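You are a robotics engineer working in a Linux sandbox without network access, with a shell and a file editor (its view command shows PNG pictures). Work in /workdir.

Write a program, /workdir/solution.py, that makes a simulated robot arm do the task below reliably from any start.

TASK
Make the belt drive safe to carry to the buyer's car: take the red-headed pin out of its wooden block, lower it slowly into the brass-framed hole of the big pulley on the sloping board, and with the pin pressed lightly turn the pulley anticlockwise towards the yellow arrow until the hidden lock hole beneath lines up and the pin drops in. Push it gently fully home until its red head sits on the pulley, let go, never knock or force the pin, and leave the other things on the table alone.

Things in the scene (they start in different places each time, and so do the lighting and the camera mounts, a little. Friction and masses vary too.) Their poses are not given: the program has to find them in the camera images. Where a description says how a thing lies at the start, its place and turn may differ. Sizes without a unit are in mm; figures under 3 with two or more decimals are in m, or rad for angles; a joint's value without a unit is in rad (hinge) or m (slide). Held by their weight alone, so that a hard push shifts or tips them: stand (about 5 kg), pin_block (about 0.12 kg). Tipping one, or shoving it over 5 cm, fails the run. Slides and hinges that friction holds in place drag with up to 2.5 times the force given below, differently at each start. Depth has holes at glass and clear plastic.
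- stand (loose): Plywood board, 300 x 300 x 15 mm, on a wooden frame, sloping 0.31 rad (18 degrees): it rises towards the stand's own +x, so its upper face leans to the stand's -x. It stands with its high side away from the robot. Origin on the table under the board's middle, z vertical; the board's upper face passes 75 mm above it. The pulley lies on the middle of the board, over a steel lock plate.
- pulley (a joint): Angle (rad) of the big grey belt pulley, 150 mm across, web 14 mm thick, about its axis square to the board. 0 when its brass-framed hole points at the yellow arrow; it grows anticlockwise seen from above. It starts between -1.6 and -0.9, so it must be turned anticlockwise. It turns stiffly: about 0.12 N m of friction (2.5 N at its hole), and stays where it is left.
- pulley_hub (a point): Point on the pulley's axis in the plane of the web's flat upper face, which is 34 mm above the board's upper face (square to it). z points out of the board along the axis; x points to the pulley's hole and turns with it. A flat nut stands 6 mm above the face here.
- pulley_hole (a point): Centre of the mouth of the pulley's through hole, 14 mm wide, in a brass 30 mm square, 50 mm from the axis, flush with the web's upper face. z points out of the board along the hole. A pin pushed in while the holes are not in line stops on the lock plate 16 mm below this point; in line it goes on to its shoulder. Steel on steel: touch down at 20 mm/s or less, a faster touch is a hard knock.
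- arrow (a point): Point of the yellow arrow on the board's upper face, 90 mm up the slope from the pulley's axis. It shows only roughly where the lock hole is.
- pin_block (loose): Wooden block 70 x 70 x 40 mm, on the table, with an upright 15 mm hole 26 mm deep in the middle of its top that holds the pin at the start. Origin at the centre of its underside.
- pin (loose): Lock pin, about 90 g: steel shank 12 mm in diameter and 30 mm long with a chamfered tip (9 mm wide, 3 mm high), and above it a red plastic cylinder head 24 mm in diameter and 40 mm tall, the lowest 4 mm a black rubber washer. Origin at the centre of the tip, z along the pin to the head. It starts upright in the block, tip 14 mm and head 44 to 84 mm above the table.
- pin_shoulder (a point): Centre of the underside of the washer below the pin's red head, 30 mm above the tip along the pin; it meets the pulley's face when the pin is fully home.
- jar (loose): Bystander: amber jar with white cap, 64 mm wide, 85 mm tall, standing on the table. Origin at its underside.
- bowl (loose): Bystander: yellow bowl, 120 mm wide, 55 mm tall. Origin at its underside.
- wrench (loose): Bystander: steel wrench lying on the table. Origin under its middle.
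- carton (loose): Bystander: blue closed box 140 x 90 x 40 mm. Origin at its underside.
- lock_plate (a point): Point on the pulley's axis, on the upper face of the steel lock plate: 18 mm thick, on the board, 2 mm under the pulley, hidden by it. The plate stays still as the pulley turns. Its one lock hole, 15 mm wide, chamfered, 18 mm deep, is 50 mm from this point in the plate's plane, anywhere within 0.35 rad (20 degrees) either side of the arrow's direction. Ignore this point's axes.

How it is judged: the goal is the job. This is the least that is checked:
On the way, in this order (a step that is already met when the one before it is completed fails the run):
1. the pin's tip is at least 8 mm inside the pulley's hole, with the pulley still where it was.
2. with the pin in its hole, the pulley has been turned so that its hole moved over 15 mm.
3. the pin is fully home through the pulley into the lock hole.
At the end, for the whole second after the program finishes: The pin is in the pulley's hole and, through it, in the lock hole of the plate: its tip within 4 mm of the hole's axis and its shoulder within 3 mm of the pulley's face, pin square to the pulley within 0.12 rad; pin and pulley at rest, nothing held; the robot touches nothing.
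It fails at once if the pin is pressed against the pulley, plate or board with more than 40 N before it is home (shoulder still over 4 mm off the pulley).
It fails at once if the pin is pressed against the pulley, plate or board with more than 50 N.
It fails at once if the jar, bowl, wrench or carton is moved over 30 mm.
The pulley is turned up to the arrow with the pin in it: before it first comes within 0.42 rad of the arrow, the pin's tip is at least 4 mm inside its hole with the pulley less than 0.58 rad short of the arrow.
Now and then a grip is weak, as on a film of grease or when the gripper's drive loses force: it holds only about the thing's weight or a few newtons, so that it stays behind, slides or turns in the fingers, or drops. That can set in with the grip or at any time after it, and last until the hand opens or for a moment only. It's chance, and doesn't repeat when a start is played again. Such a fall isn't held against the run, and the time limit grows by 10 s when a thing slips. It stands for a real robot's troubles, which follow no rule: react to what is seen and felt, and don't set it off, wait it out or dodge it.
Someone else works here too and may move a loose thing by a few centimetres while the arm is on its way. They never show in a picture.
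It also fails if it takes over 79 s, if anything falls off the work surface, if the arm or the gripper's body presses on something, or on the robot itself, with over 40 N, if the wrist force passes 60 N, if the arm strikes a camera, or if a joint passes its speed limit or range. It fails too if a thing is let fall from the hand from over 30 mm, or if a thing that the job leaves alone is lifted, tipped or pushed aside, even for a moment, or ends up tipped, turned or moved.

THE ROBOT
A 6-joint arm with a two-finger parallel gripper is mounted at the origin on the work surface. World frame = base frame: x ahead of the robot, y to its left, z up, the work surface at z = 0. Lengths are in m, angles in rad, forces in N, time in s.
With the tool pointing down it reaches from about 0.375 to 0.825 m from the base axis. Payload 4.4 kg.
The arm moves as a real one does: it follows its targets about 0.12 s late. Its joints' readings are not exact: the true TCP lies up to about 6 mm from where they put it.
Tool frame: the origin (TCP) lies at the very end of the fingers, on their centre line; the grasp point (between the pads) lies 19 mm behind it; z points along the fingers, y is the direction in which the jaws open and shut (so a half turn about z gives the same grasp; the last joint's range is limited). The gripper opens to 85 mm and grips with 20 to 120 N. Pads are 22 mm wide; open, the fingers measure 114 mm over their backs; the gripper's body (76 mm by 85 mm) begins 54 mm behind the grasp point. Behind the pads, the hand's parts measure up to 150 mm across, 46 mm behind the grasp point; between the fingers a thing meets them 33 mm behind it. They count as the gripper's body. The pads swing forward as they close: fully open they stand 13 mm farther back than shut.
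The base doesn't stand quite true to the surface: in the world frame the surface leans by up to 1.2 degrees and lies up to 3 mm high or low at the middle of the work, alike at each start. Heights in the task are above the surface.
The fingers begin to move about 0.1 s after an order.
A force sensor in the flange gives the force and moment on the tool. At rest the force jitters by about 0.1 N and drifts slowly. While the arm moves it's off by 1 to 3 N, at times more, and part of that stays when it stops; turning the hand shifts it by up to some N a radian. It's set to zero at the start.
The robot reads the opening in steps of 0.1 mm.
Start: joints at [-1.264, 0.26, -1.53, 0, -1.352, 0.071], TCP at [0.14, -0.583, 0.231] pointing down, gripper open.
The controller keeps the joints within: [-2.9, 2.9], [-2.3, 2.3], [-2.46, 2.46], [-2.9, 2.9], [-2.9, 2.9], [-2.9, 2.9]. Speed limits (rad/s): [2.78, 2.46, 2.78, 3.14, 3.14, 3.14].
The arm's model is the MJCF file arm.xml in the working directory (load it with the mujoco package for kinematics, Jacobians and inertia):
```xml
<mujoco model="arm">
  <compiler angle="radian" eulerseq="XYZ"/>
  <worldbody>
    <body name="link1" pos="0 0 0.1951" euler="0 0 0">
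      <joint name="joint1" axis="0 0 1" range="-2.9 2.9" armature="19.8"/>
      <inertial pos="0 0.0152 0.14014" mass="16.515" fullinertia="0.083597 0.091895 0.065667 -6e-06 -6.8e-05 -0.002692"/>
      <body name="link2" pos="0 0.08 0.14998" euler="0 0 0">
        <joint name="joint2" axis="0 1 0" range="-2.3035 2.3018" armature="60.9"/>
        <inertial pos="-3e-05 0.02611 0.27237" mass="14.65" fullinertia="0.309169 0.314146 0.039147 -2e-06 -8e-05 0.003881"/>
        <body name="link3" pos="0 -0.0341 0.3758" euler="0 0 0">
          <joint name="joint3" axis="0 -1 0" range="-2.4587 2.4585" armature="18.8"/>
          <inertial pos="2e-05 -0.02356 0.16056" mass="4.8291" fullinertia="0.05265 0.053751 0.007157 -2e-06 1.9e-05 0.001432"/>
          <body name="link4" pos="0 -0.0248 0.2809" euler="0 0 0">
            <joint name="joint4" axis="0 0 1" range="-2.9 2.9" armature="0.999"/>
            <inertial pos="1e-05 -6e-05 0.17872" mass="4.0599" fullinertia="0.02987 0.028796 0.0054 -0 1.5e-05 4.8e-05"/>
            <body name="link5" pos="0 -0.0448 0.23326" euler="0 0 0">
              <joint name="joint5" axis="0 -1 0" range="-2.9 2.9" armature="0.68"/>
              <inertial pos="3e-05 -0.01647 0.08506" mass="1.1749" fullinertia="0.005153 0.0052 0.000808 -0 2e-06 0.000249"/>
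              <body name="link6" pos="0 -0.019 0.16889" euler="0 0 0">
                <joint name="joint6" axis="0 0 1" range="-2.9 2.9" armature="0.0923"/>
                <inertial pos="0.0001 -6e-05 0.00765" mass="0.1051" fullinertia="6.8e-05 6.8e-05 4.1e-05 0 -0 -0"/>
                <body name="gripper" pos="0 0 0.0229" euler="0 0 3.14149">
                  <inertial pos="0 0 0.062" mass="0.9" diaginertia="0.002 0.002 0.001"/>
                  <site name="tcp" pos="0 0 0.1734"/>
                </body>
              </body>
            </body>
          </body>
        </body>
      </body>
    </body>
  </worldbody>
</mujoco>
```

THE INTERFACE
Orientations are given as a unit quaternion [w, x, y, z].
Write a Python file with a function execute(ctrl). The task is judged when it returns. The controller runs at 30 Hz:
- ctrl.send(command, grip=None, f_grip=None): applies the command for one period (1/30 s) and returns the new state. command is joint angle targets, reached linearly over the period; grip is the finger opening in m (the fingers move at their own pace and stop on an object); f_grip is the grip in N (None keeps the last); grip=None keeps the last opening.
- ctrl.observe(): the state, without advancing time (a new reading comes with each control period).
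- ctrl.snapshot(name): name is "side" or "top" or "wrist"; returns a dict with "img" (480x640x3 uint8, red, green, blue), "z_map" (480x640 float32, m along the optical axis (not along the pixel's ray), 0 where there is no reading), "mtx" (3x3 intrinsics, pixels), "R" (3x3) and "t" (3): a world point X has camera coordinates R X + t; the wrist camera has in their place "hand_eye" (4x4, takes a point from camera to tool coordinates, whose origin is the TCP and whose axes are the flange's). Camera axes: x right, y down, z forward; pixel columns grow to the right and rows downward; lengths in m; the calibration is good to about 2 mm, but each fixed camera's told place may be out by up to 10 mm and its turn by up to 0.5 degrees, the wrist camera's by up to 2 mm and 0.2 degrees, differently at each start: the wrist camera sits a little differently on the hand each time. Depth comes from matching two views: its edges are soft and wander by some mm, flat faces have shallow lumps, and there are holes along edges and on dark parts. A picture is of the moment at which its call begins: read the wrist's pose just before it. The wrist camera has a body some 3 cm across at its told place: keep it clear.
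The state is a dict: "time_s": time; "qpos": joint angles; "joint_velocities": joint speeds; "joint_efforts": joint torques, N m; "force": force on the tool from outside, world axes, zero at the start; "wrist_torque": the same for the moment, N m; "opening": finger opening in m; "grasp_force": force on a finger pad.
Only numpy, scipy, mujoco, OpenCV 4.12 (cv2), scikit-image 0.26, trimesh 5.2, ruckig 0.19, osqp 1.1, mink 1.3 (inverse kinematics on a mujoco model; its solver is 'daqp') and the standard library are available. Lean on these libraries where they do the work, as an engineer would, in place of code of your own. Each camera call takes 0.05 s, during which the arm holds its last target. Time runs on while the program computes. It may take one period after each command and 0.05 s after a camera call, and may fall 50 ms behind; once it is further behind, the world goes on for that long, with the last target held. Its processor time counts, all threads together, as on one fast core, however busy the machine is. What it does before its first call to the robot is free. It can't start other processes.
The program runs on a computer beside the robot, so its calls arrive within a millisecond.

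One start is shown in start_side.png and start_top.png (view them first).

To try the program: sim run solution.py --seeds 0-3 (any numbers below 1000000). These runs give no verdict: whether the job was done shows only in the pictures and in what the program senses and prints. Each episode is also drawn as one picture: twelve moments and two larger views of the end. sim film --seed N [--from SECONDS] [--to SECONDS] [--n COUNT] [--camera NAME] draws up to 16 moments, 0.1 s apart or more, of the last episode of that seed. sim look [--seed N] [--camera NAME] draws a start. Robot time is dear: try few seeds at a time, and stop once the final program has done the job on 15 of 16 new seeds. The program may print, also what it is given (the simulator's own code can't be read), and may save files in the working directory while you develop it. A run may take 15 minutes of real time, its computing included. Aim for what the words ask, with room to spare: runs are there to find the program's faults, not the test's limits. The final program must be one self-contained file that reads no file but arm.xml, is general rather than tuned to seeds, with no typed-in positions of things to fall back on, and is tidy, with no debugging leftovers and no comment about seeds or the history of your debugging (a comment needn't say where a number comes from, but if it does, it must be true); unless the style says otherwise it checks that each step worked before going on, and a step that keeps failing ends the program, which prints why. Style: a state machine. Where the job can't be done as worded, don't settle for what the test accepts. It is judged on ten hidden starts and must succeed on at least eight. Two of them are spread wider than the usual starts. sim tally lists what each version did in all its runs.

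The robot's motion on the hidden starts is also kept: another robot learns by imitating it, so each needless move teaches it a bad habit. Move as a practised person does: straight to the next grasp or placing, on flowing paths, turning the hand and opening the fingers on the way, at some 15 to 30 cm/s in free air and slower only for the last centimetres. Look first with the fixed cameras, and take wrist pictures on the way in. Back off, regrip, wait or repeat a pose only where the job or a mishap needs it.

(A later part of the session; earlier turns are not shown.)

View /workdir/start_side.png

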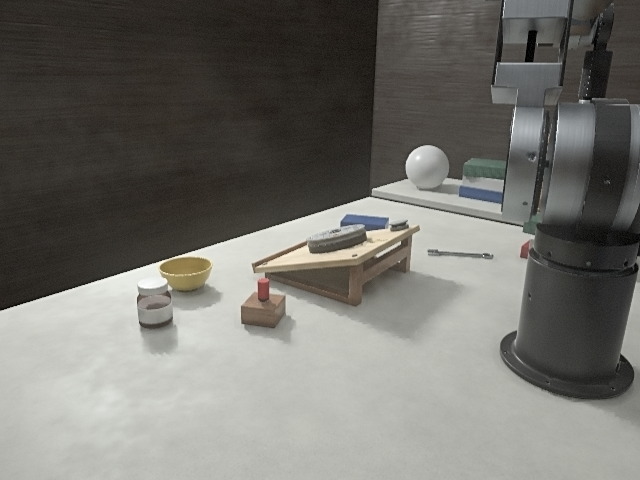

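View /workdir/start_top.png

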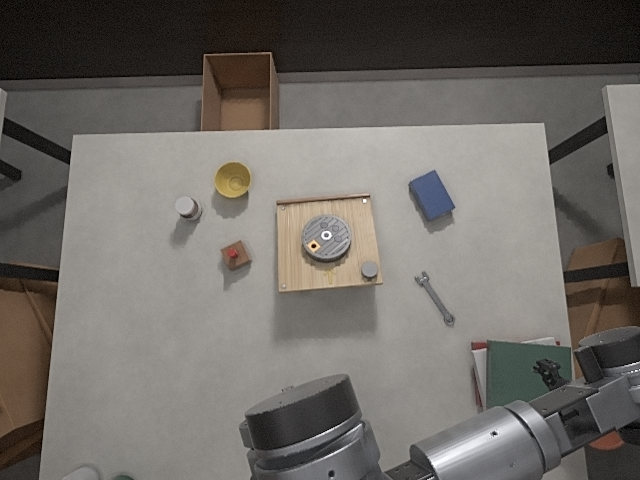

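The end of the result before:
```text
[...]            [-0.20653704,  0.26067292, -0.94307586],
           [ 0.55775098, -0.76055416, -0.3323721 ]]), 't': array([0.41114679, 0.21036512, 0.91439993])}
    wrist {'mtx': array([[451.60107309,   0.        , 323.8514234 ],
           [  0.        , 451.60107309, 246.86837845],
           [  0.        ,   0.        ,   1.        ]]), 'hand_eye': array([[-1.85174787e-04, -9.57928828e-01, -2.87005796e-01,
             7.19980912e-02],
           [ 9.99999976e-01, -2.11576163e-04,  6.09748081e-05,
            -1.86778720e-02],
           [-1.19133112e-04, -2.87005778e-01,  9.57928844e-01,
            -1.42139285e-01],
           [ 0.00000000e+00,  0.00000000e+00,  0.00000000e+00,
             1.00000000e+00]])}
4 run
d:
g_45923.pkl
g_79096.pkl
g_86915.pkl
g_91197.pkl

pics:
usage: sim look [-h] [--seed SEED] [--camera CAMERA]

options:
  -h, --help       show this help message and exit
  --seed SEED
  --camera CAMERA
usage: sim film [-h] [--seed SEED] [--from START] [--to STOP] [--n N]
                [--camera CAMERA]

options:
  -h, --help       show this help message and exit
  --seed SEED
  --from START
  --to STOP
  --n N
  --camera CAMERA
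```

```bash
cd /workdir; cat > an.py <<'E'
import numpy as np,pickle,glob,cv2
def cloud(s):
    z=s['z_map'];K=s['mtx'];v,u=np.indices(z.shape)
    P=np.stack([(u-K[0,2])/K[0,0]*z,(v-K[1,2])/K[1,1]*z,z],-1)
    return (P-s['t'])@s['R']
rows=[]
for f in sorted(glob.glob('d/g_*.pkl')):
    d=pickle.load(open(f,'rb'));t=d['top'];P=cloud(t)
    print(f,-t['R'].T@t['t'],-d['side']['R'].T@d['side']['t'])
    a=cv2.resize(t['img'][140:340,160:480,::-1],None,fx=2,fy=2,interpolation=cv2.INTER_CUBIC)
    h=cv2.applyColorMap(np.clip((P[...,2]+.01)/.16*255,0,255).astype('u1'),cv2.COLORMAP_JET);h[t['z_map']==0]=0
    b=cv2.resize(h[140:340,160:480],None,fx=2,fy=2,interpolation=0)
    c=cv2.resize(d['side']['img'][170:370,160:480,::-1],None,fx=2,fy=2,interpolation=cv2.INTER_CUBIC)
    rows.append(np.hstack([a,b,c]))
    print(P[210,330],P[280,330])
cv2.imwrite('a.png',np.vstack(rows))
E
python3 an.py
```

View /workdir/a.png

```text
d/g_45923.pkl [ 0.32930092 -0.10110089  1.31472698] [-0.15061053  0.88101777  0.50798573]
[ 0.63302918 -0.06185785  0.08770531] [ 0.42707899 -0.05905757  0.00273249]
d/g_79096.pkl [ 0.33365217 -0.09291746  1.33038284] [-0.15333574  0.87069175  0.50273396]
[ 0.64675076 -0.08822459  0.0525626 ] [ 0.42140635 -0.08975135  0.1155086 ]
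d/g_86915.pkl [ 0.32794391 -0.07045789  1.30941598] [-0.13676746  0.86775952  0.49890416]
[ 0.6497545  -0.09105141  0.02840537] [ 0.42265956 -0.09257217  0.0965356 ]
d/g_91197.pkl [ 0.35792324 -0.10478105  1.34658512] [-0.13603808  0.88510206  0.49750415]
[ 0.62065056 -0.0964684   0.06944961] [ 0.40449636 -0.09913632  0.00541802]
```

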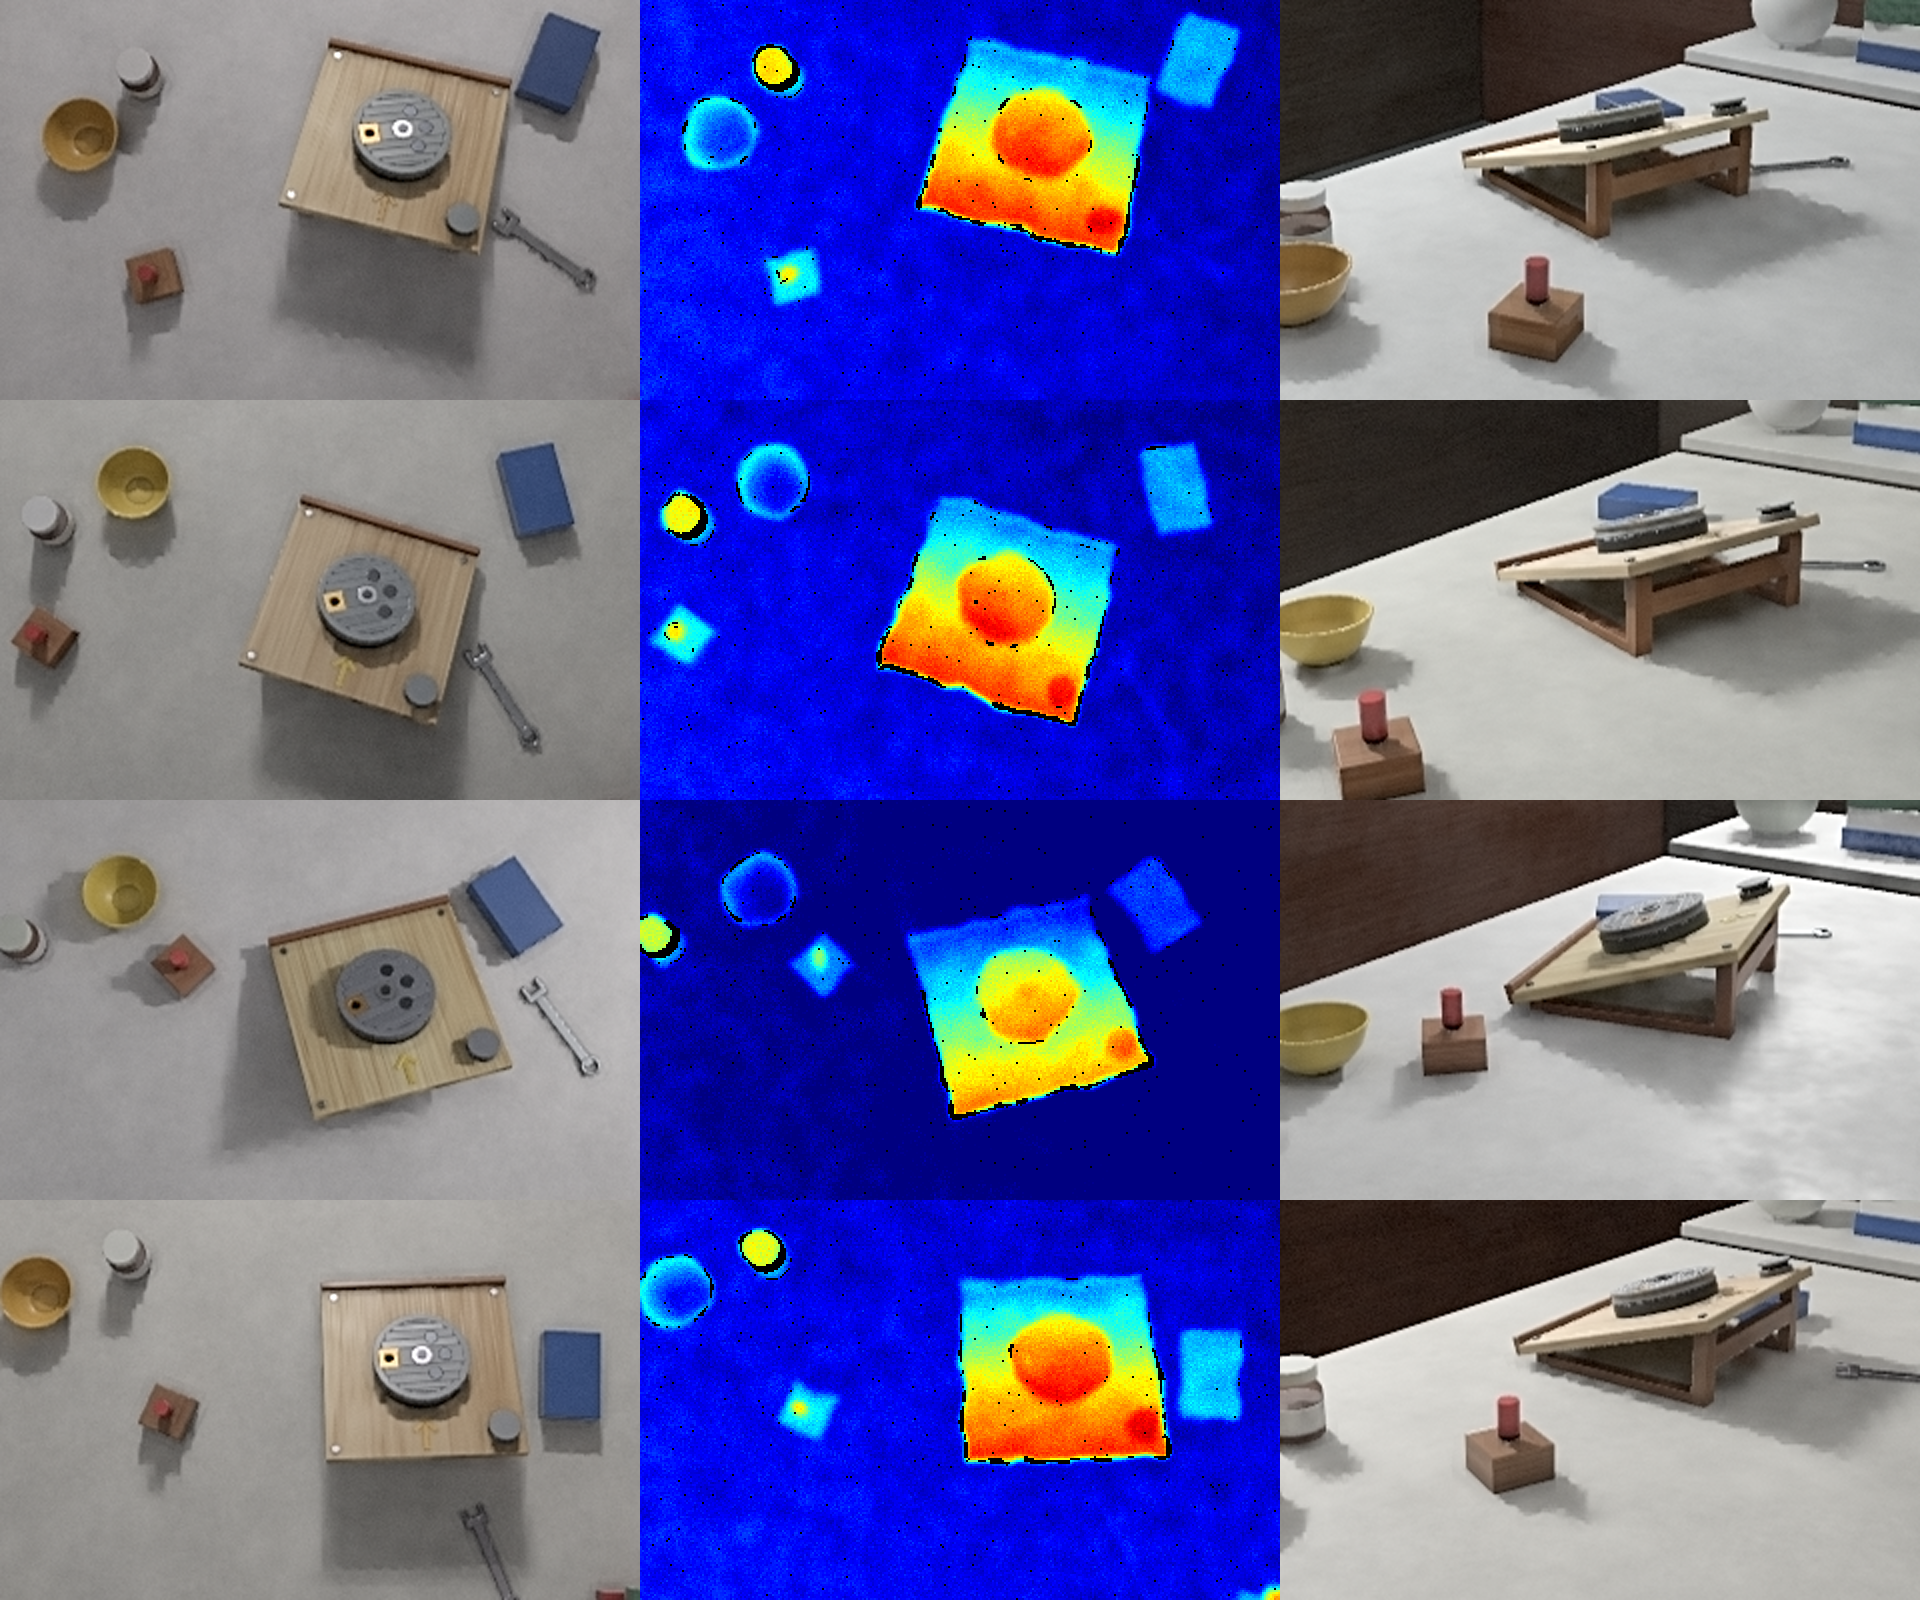

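```bash
cd /workdir; cat > an2.py <<'E'
import numpy as np,pickle,glob,cv2,mujoco
np.set_printoptions(precision=4,suppress=True,linewidth=160)
m=mujoco.MjModel.from_xml_path('arm.xml');d=mujoco.MjData(m);d.qpos[:]=[-1.264, 0.26, -1.53, 0, -1.352, 0.071];mujoco.mj_forward(m,d);print(d.site_xpos,d.site_xmat.reshape(3,3))
def cloud(s):
    z=s['z_map'];K=s['mtx'];v,u=np.indices(z.shape)
    P=np.stack([(u-K[0,2])/K[0,0]*z,(v-K[1,2])/K[1,1]*z,z],-1)
    return (P-s['t'])@s['R']
ims=[]
for f in sorted(glob.glob('d/g_*.pkl')):
  D=pickle.load(open(f,'rb'));ims.append(np.hstack([D['wrist']['img'],D['top']['img']])[...,::-1])
  for c in('top','side'):
    t=D[c];P=cloud(t)
    k=(t['z_map']>0)&(abs(P[...,2])<.04)&(P[...,0]>.25)&(P[...,0]<.8)&(abs(P[...,1])<.5)
    Q=P[k];A=np.c_[Q[:,:2]-[.55,0],np.ones(len(Q))];w=np.ones(len(Q),bool)
    for i in range(5):
        s=np.linalg.lstsq(A[w],Q[w,2],rcond=None)[0];r=Q[:,2]-A@s;w=abs(r)<2.5*r[w].std()
    print(f,c,s,r[w].std(),np.median(t['img'][k],0))
    I=t['img'].astype(float);red=(I[...,0]>1.7*I[...,1])&(I[...,0]>50)&((I[...,1]-I[...,2])<.12*(I[...,0]-I[...,2]))
    n,l,st,ce=cv2.connectedComponentsWithStats(red.astype('u1'))
    for i in range(1,n):
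        if st[i,4]>12: print('   ',st[i],np.median(P[l==i],0),np.median(I[l==i],0))
cv2.imwrite('a.png',np.vstack(ims[1:]))
E
python3 an2.py
```

View /workdir/a.png

```text
[[ 0.14   -0.5833  0.2313]] [[ 0.2337 -0.9723 -0.0001]
 [-0.9723 -0.2337  0.0004]
 [-0.0004  0.     -1.    ]]
d/g_45923.pkl top [-0.0034  0.015   0.0054] 0.003322648869300416 [142. 139. 139.]
    [230 274   7   6  30] [0.4327 0.2281 0.0891] [114.   54.5  50. ]
    [476 342  12   6  57] [ 0.2353 -0.51    0.0305] [79. 34. 33.]
d/g_45923.pkl side [ 0.0005  0.0165 -0.0007] 0.0023502671372221035 [185. 187. 186.]
    [509 248   7  13  55] [ 0.2406 -0.502   0.0124] [103.  55.  54.]
    [284 300   9  20 147] [0.4288 0.2388 0.0696] [109.  61.  61.]
d/g_79096.pkl top [-0.0082  0.0133  0.0036] 0.003385200408370818 [139. 137. 134.]
    [173 253   9   7  46] [0.4919 0.3758 0.0881] [122.5  58.   53.5]
    [464 345  10   5  46] [ 0.2293 -0.5057  0.0379] [71.5 32.  32. ]
d/g_79096.pkl side [-0.0108  0.0145 -0.014 ] 0.0020171846341128464 [189. 189. 184.]
    [508 237   7  13  55] [ 0.2292 -0.4913  0.0104] [109.  59.  57.]
    [201 317  11  23 209] [0.4823 0.3835 0.0592] [122.  66.  63.]
d/g_86915.pkl top [-0.0049  0.0199 -0.0124] 0.0034598404951583436 [152. 149. 149.]
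    [246 216   7   7  41] [0.6086 0.1566 0.0662] [142.  73.  69.]
    [459 347  10   6  33] [ 0.2269 -0.4998  0.019 ] [77. 38. 37.]
d/g_86915.pkl side [-0.0107  0.0122 -0.0035] 0.0020649506674716455 [182. 182. 181.]
    [241 266  10  17 137] [0.6046 0.1498 0.0622] [110.  56.  55.]
d/g_91197.pkl top [-0.0082  0.0062  0.0065] 0.0034063240636598847 [150. 147. 143.]
    [238 241   7   7  34] [0.509  0.1774 0.0804] [138.5  71.   67. ]
    [461 337  11   6  52] [ 0.2296 -0.517   0.0386] [90.5 42.5 42. ]
d/g_91197.pkl side [-0.0035  0.0057  0.0074] 0.001985346054695914 [192. 191. 186.]
    [510 234   9  13  65] [ 0.2289 -0.4904  0.0244] [110.  61.  60.]
    [270 270   9  18 138] [0.5049 0.196  0.0714] [120.  64.  61.]
```

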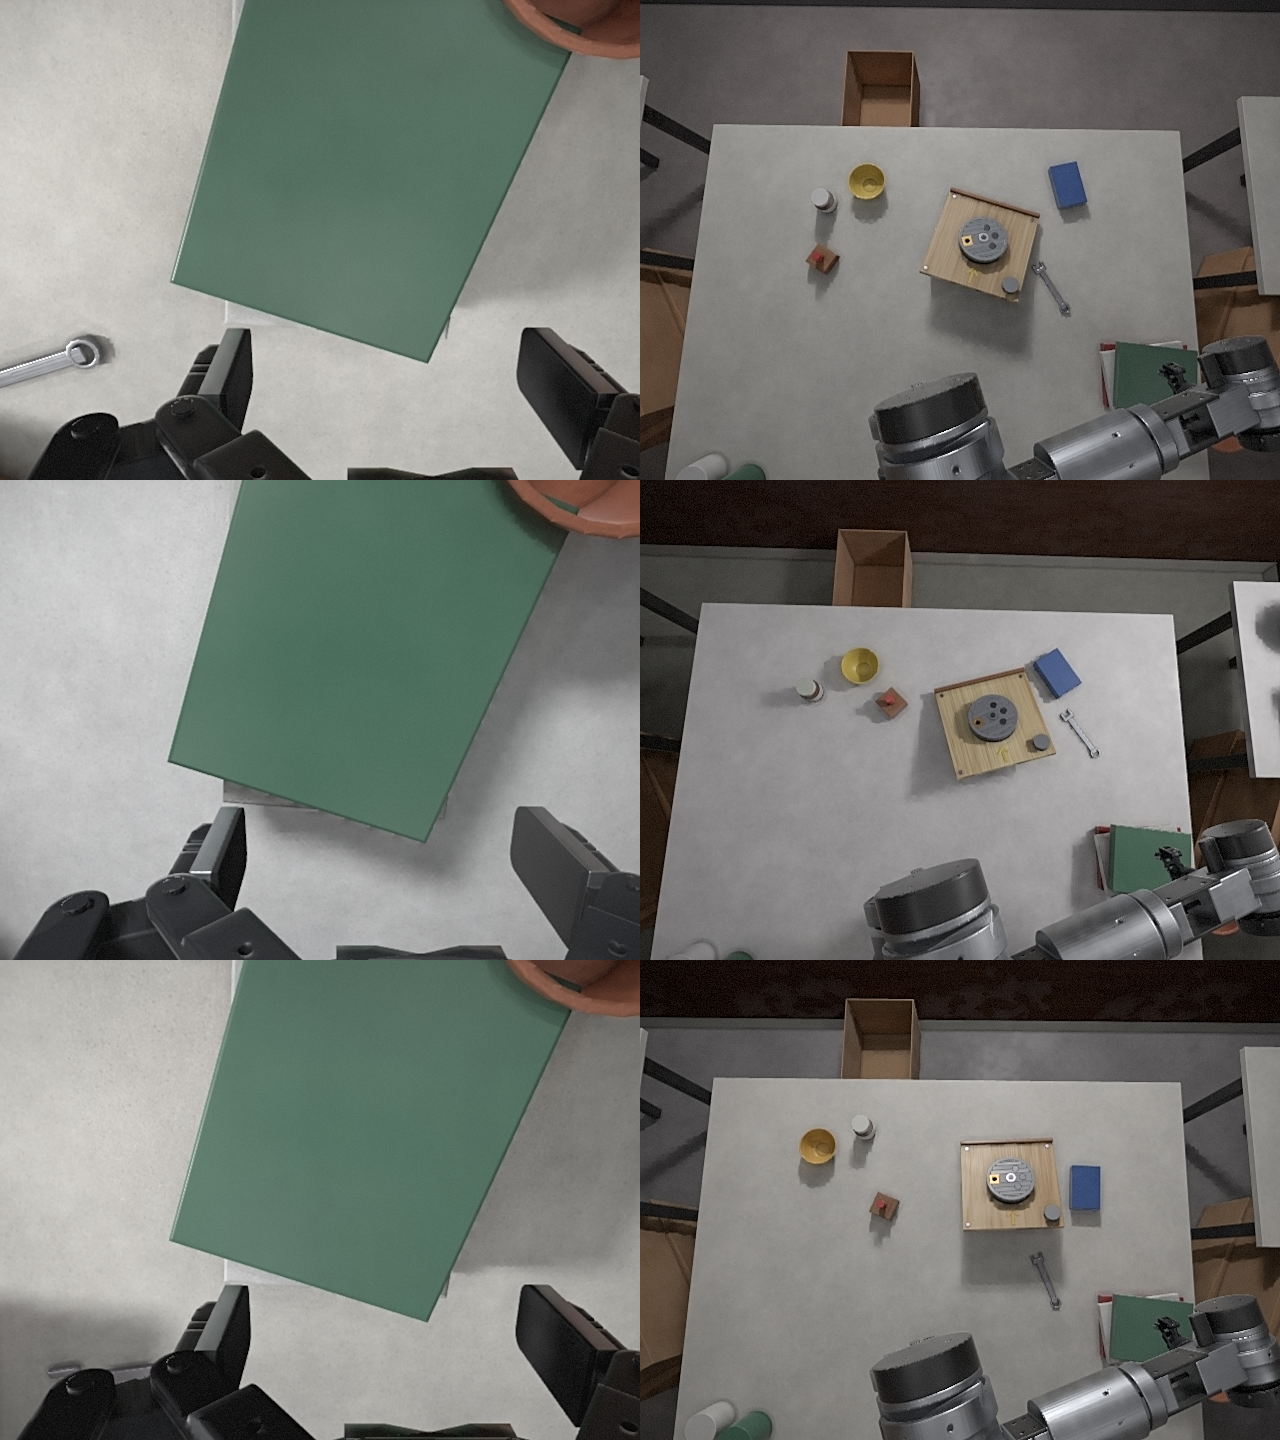

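```bash
cd /workdir; cat > ex.py <<'E'
import numpy as np,pickle,cv2,mujoco
from scipy.spatial.transform import Rotation as Rot
m=mujoco.MjModel.from_xml_path('arm.xml');d=mujoco.MjData(m)
def fk(q):
    d.qpos[:]=q;mujoco.mj_kinematics(m,d);mujoco.mj_comPos(m,d);return d.site_xpos[0].copy(),d.site_xmat[0].reshape(3,3).copy()
def ik(p,R,q):
    q=q.copy();J=np.zeros((6,6))
    for i in range(5):
        a,B=fk(q);mujoco.mj_jacSite(m,d,J[:3],J[3:],0)
        q+=np.linalg.solve(J.T@J+1e-6*np.eye(6),J.T@np.r_[p-a,Rot.from_matrix(R@B.T).as_rotvec()])
    return q
def cloud(s):
    z=s['z_map'];K=s['mtx'];v,u=np.indices(z.shape)
    P=np.stack([(u-K[0,2])/K[0,0]*z,(v-K[1,2])/K[1,1]*z,z],-1)
    return (P-s['t'])@s['R']
def red(s):
    I=s['img'].astype(float);return (I[...,0]>1.5*I[...,1])&(I[...,0]>50)&((I[...,1]-I[...,2])<.15*(I[...,0]-I[...,2]))&(s['z_map']>0)
def execute(c):
    L=[];S=[];st={'q':c.observe()['qpos']};st['p'],st['R']=fk(st['q'])
    def snap(n,tag):
        o=c.observe();s=c.snapshot(n);s['o']=o;s['tag']=tag;s['name']=n
        if n=='wrist':
            p,R=fk(o['qpos']);H=s['hand_eye'];Rc=R@H[:3,:3];s['R']=Rc.T;s['t']=-Rc.T@(p+R@H[:3,3])
        S.append(s);return s
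    def go(p,R,T,g=None,at=()):
        p0,R0=st['p'],st['R'];rv=Rot.from_matrix(R@R0.T).as_rotvec();n=int(T*30)
        for i in range(1,n+1):
            u=i/n;u=u**3*(10-15*u+6*u*u);st['p']=p0+u*(p-p0);st['R']=Rot.from_rotvec(rv*u).as_matrix()@R0
            st['q']=ik(st['p'],st['R'],st['q']);o=c.send(st['q'],g,60);L.append((o,st['p'],fk(o['qpos'])[0]))
            if i in at:snap('wrist','moving')
    def frame(z,yaw):
        x=np.array([np.cos(yaw),np.sin(yaw),0]);x-=z*(x@z);x/=np.linalg.norm(x);return np.c_[x,np.cross(z,x),z]
    t=snap('top','top');snap('side','side');P=cloud(t);pin=np.median(P[red(t)&(P[...,2]>.05)&(P[...,1]>-.4)],0);pin[2]=.084
    k=(P[...,2]>.03)&(P[...,2]<.15)&(P[...,0]>.3)&(t['z_map']>0);n,l,s,_=cv2.connectedComponentsWithStats(k.astype('u1'));Q=P[l==1+s[1:,4].argmax()]
    A=np.c_[Q[:,:2],np.ones(len(Q))];w=np.ones(len(Q),bool)
    for th in(.02,.012,.01,.008,.008):
        s=np.linalg.lstsq(A[w],Q[w,2],rcond=None)[0];r=Q[:,2]-A@s;w=abs(r)<th
    N=np.r_[-s[:2],1];N/=np.linalg.norm(N);hub=np.median(Q[r>.026],0);print(pin,N,hub)
    Z=np.array([0,0,1.]);yaw=np.arctan2(pin[1],pin[0])*.5
    go(np.r_[hub[:2],.25],frame(-Z,-.1),3,.05);go(st['p'],st['R'],.3);snap('wrist','over')
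    R=frame(-Z,yaw);go(pin+Z*.07,R,2,at=(30,40));go(st['p'],R,.3);s=snap('wrist','pin')
    Q=cloud(s)[red(s)];top=np.percentile(Q[:,2],80);pin=Q[Q[:,2]>top-.003].mean(0);print(pin)
    go(pin+Z*.015,R,.7);go(st['p'],R,.3);snap('wrist','pin2')
    go(pin-Z*.028,R,1);go(st['p'],R,.3);snap('wrist','pin3');go(st['p'],R,1,0.);snap('wrist','held')
    go(pin+Z*.13,R,2);snap('wrist','lifted')
    up=Z-N*N[2];up/=np.linalg.norm(up);hole=hub+.05*Rot.from_rotvec(-1.25*N).apply(up)
    R=frame(-N,0);go(hole+N*.11,R,2,at=(40,));go(st['p'],R,.3);snap('wrist','h1')
    go(hole+N*.065,R,1);go(st['p'],R,.3);snap('wrist','h2');snap('side','side2');snap('top','top2')
    f0=c.observe()['force'];p=st['p']+.03*Rot.from_rotvec(-1.25*N+np.pi/2*N).apply(up)
    go(p,R,.8);go(p,R,.3);f0=c.observe()['force']
    for i in range(200):
        go(st['p']-N*.008/30,R,.04)
        if (c.observe()['force']-f0)@N>4:break
    go(st['p'],R,.6);snap('wrist','touch');go(st['p']+N*.002,R,1.5)
    pickle.dump((S,L),open('d/e_%d.pkl'%int(abs(t['t'][0])*1e6),'wb'))
E
sim run ex.py --seeds 0-1; python3 - <<'E'
import pickle,glob,cv2,numpy as np
for j,f in enumerate(sorted(glob.glob('d/e_*'))):
    S,L=pickle.load(open(f,'rb'));W=[s for s in S if s['name']=='wrist'];print([s['tag'] for s in W])
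    I=[s['img'][...,::-1] for s in W]
    cv2.imwrite('a%d.png'%j,np.vstack([np.hstack(I[i:i+3]) for i in range(0,12,3)]))
E
```

View /workdir/a0.png

View /workdir/a1.png

```text
seed 0: ran (23.13 s)
  peaks (forces smoothed over 0.04 s; joint_speed as a share of its limit): {'wrist_N': 15.72, 'joint_speed': 0.31}
  printed:
    [0.49218039 0.37542187 0.084     ] [ 0.2945548  -0.10539965  0.94980439] [ 0.54612236 -0.12506545  0.10922196]
    [0.49222096 0.3770655  0.08987711]
seed 1: ran (21.3 s)
  peaks (forces smoothed over 0.04 s; joint_speed as a share of its limit): {'wrist_N': 17.25, 'joint_speed': 0.26}
  printed:
    [0.607884   0.15663364 0.084     ] [0.29817403 0.05780963 0.95275931] [ 0.55447244 -0.15884132  0.09456605]
    [0.61703711 0.14409062 0.08686959]
seed 0 drawn, picture: /workdir/pics/film_6_0.png
seed 1 drawn, picture: /workdir/pics/film_6_1.png
2 run
['over', 'moving', 'moving', 'pin', 'pin2', 'pin3', 'held', 'lifted', 'moving', 'h1', 'h2', 'touch']
['over', 'moving', 'moving', 'pin', 'pin2', 'pin3', 'held', 'lifted', 'moving', 'h1', 'h2', 'touch']
```

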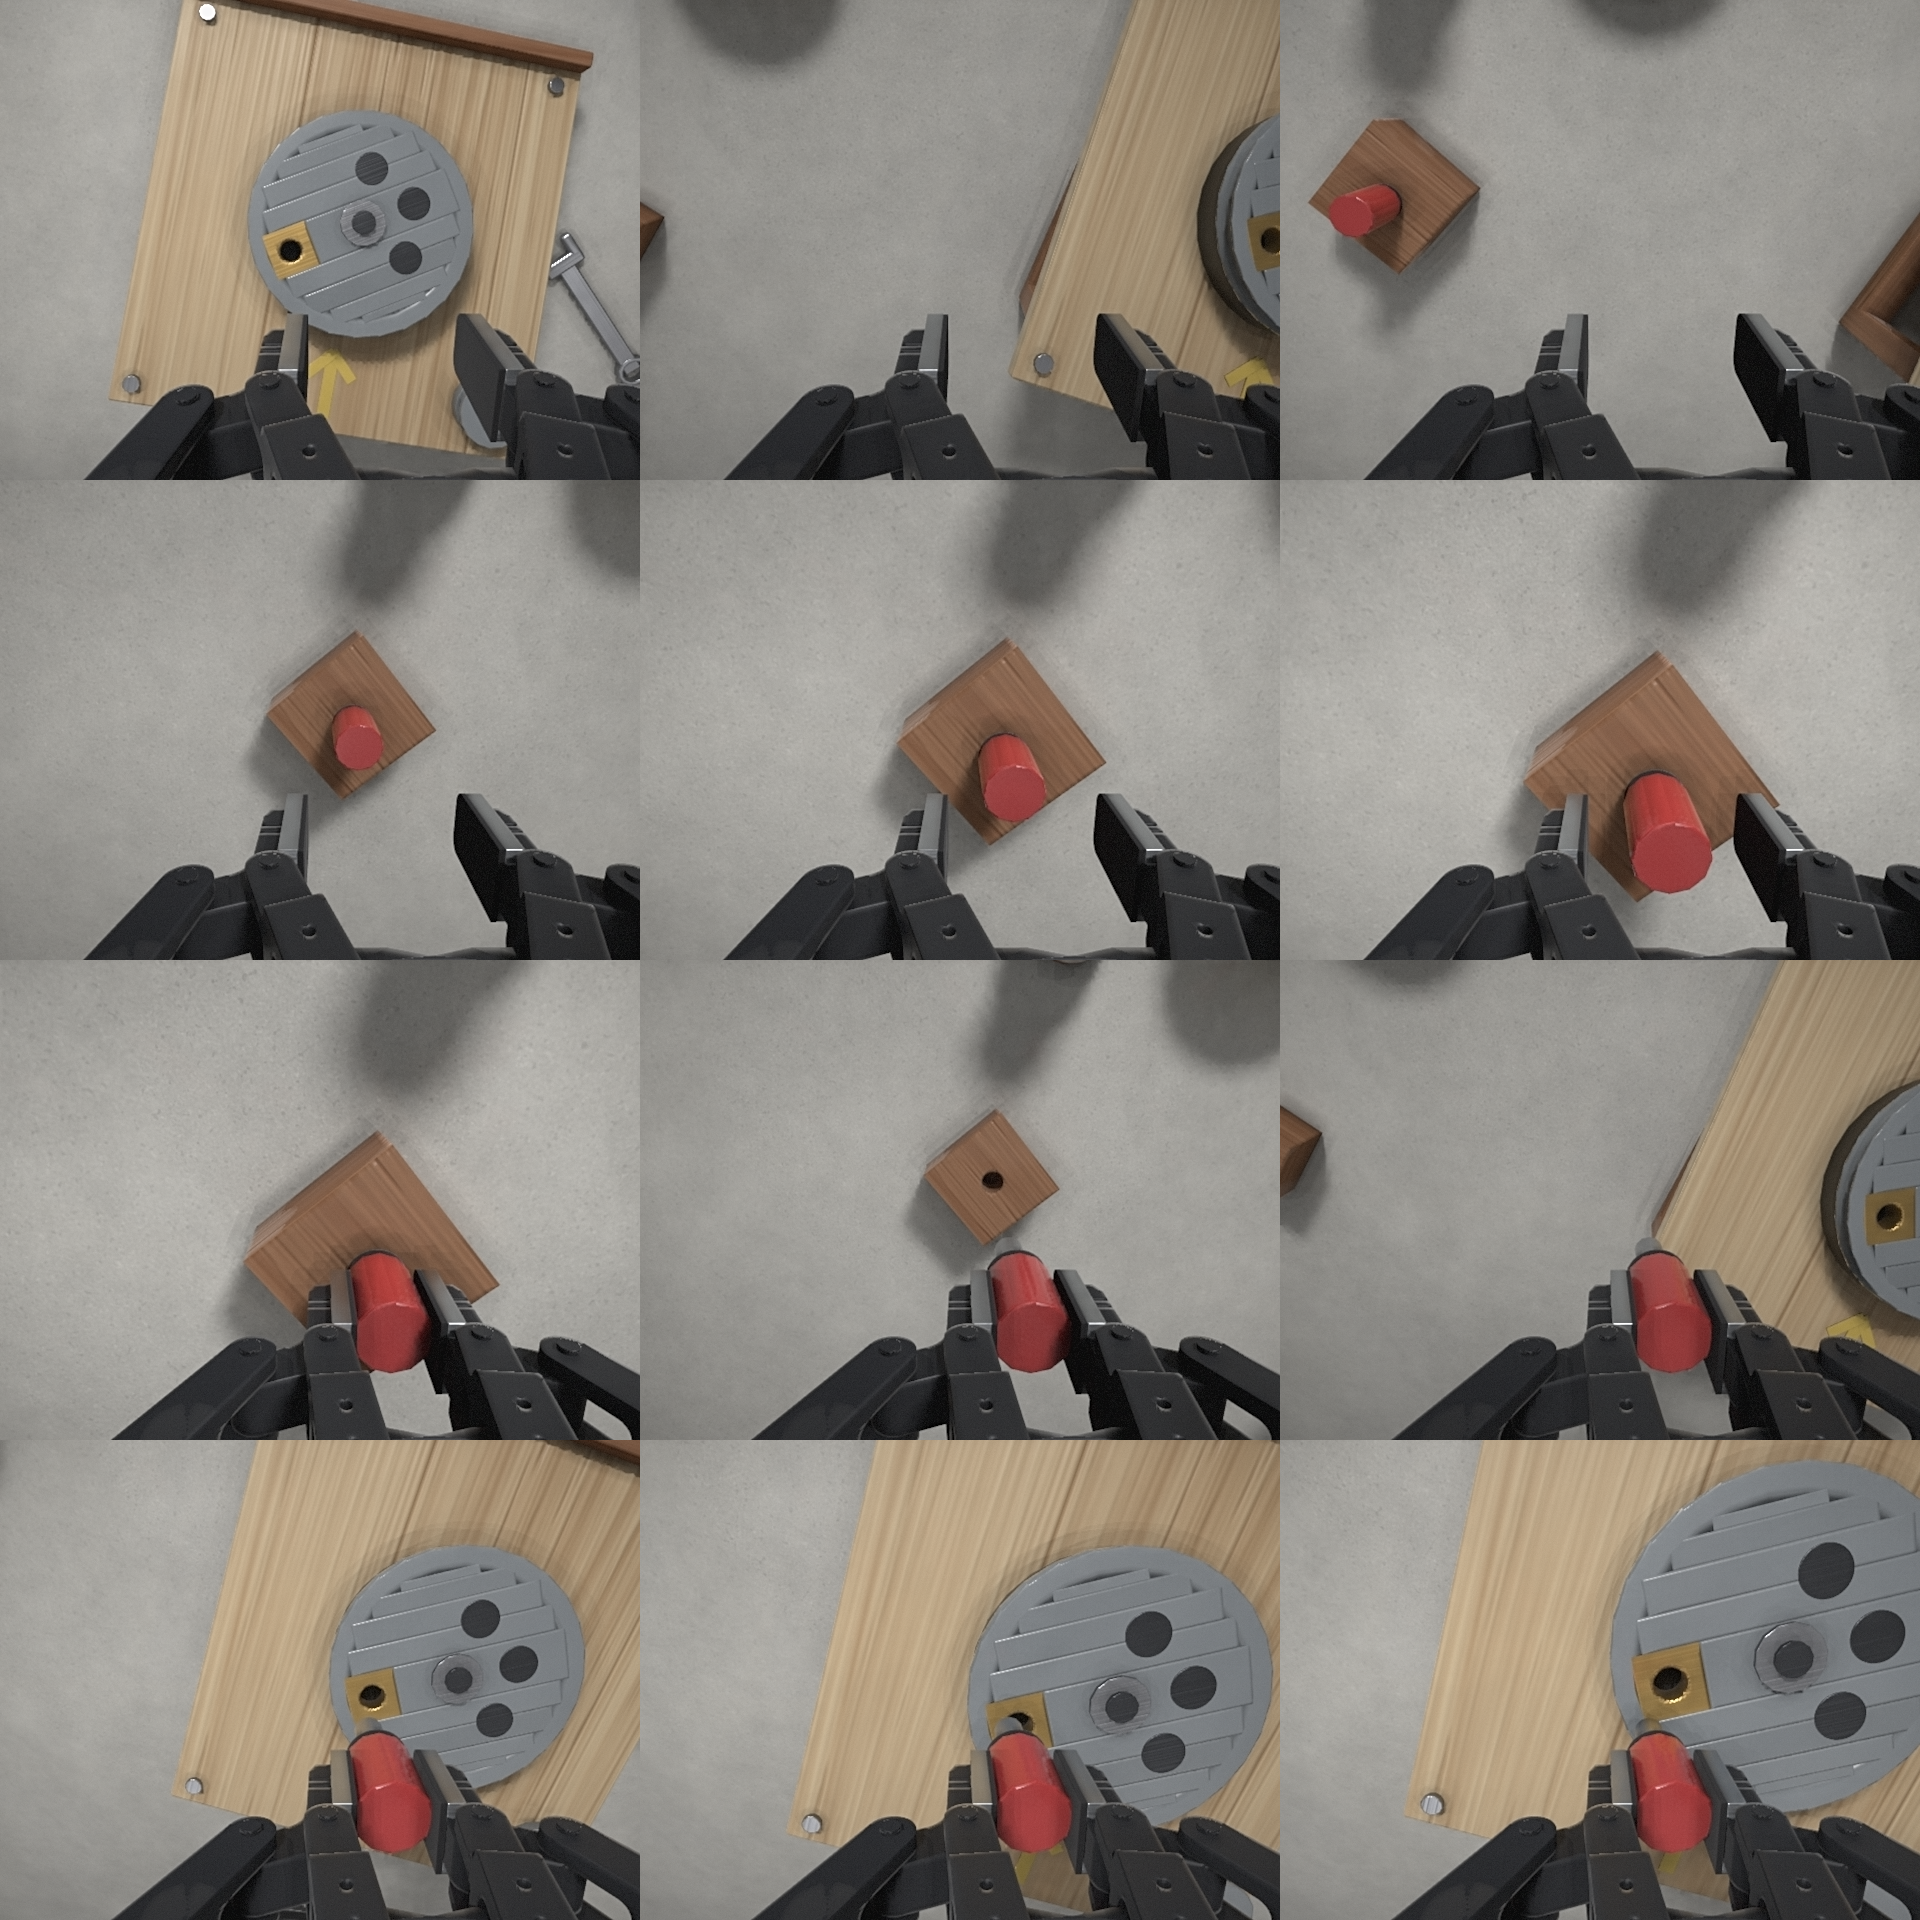

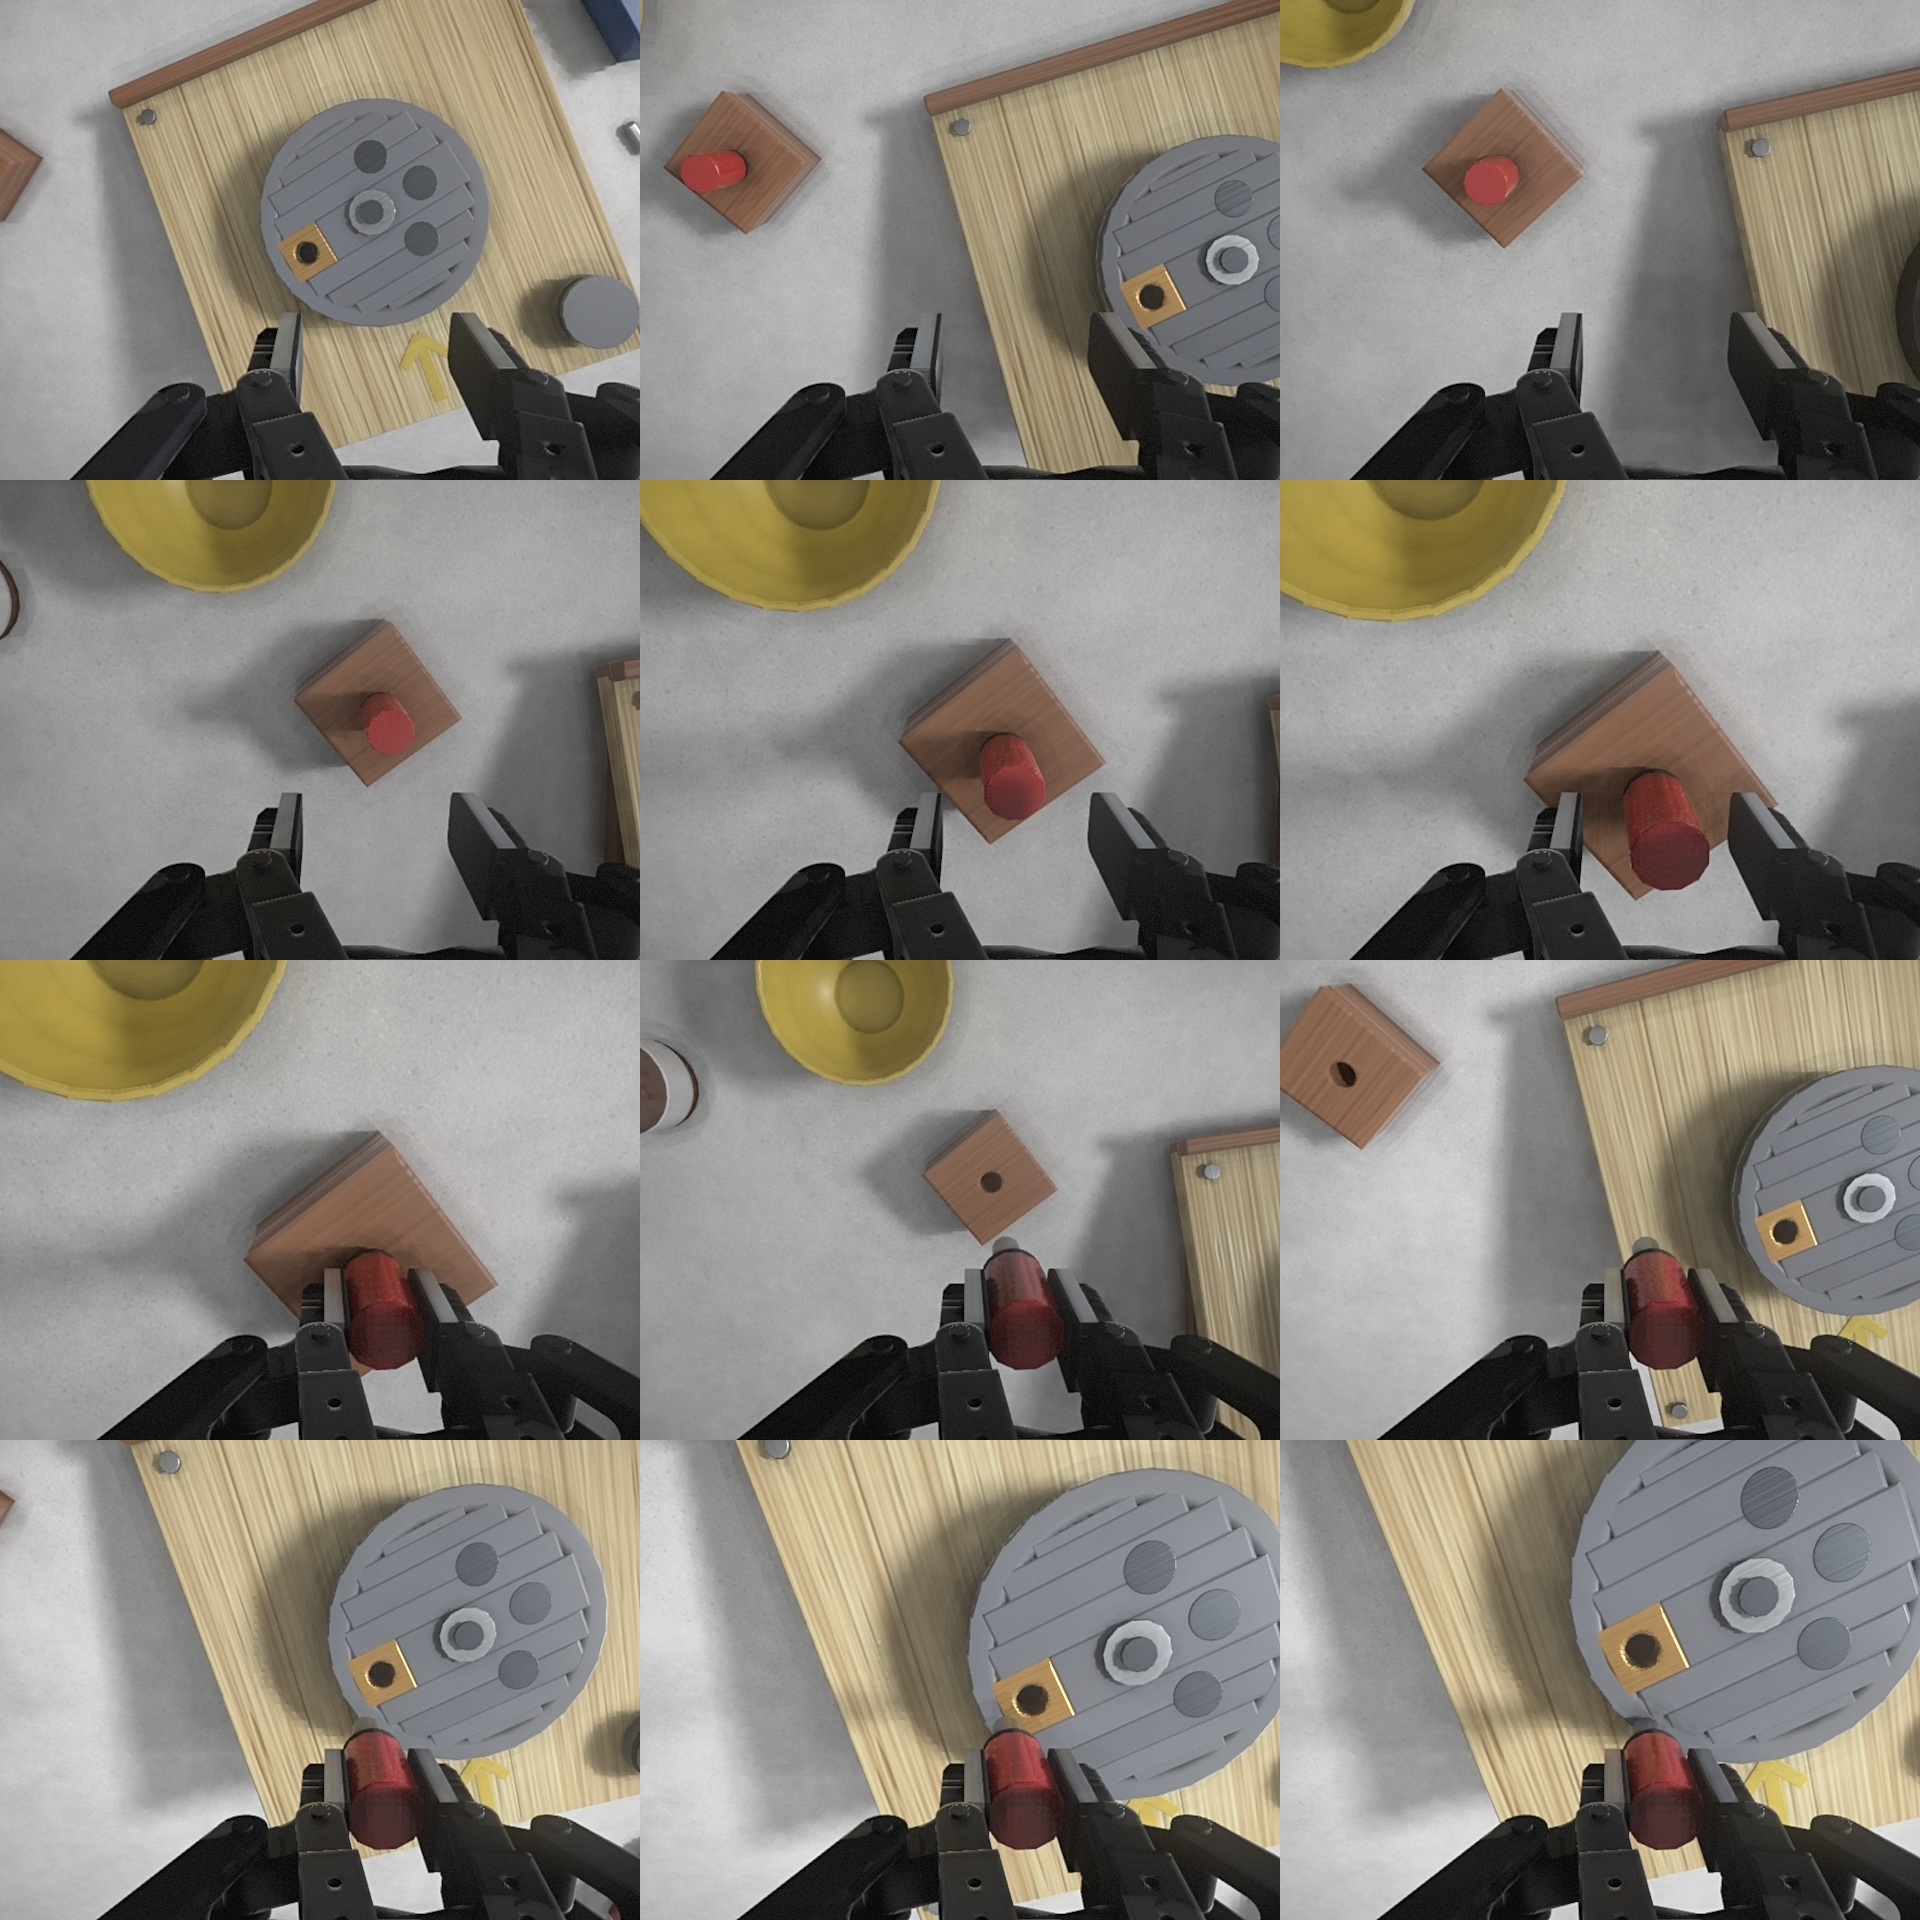

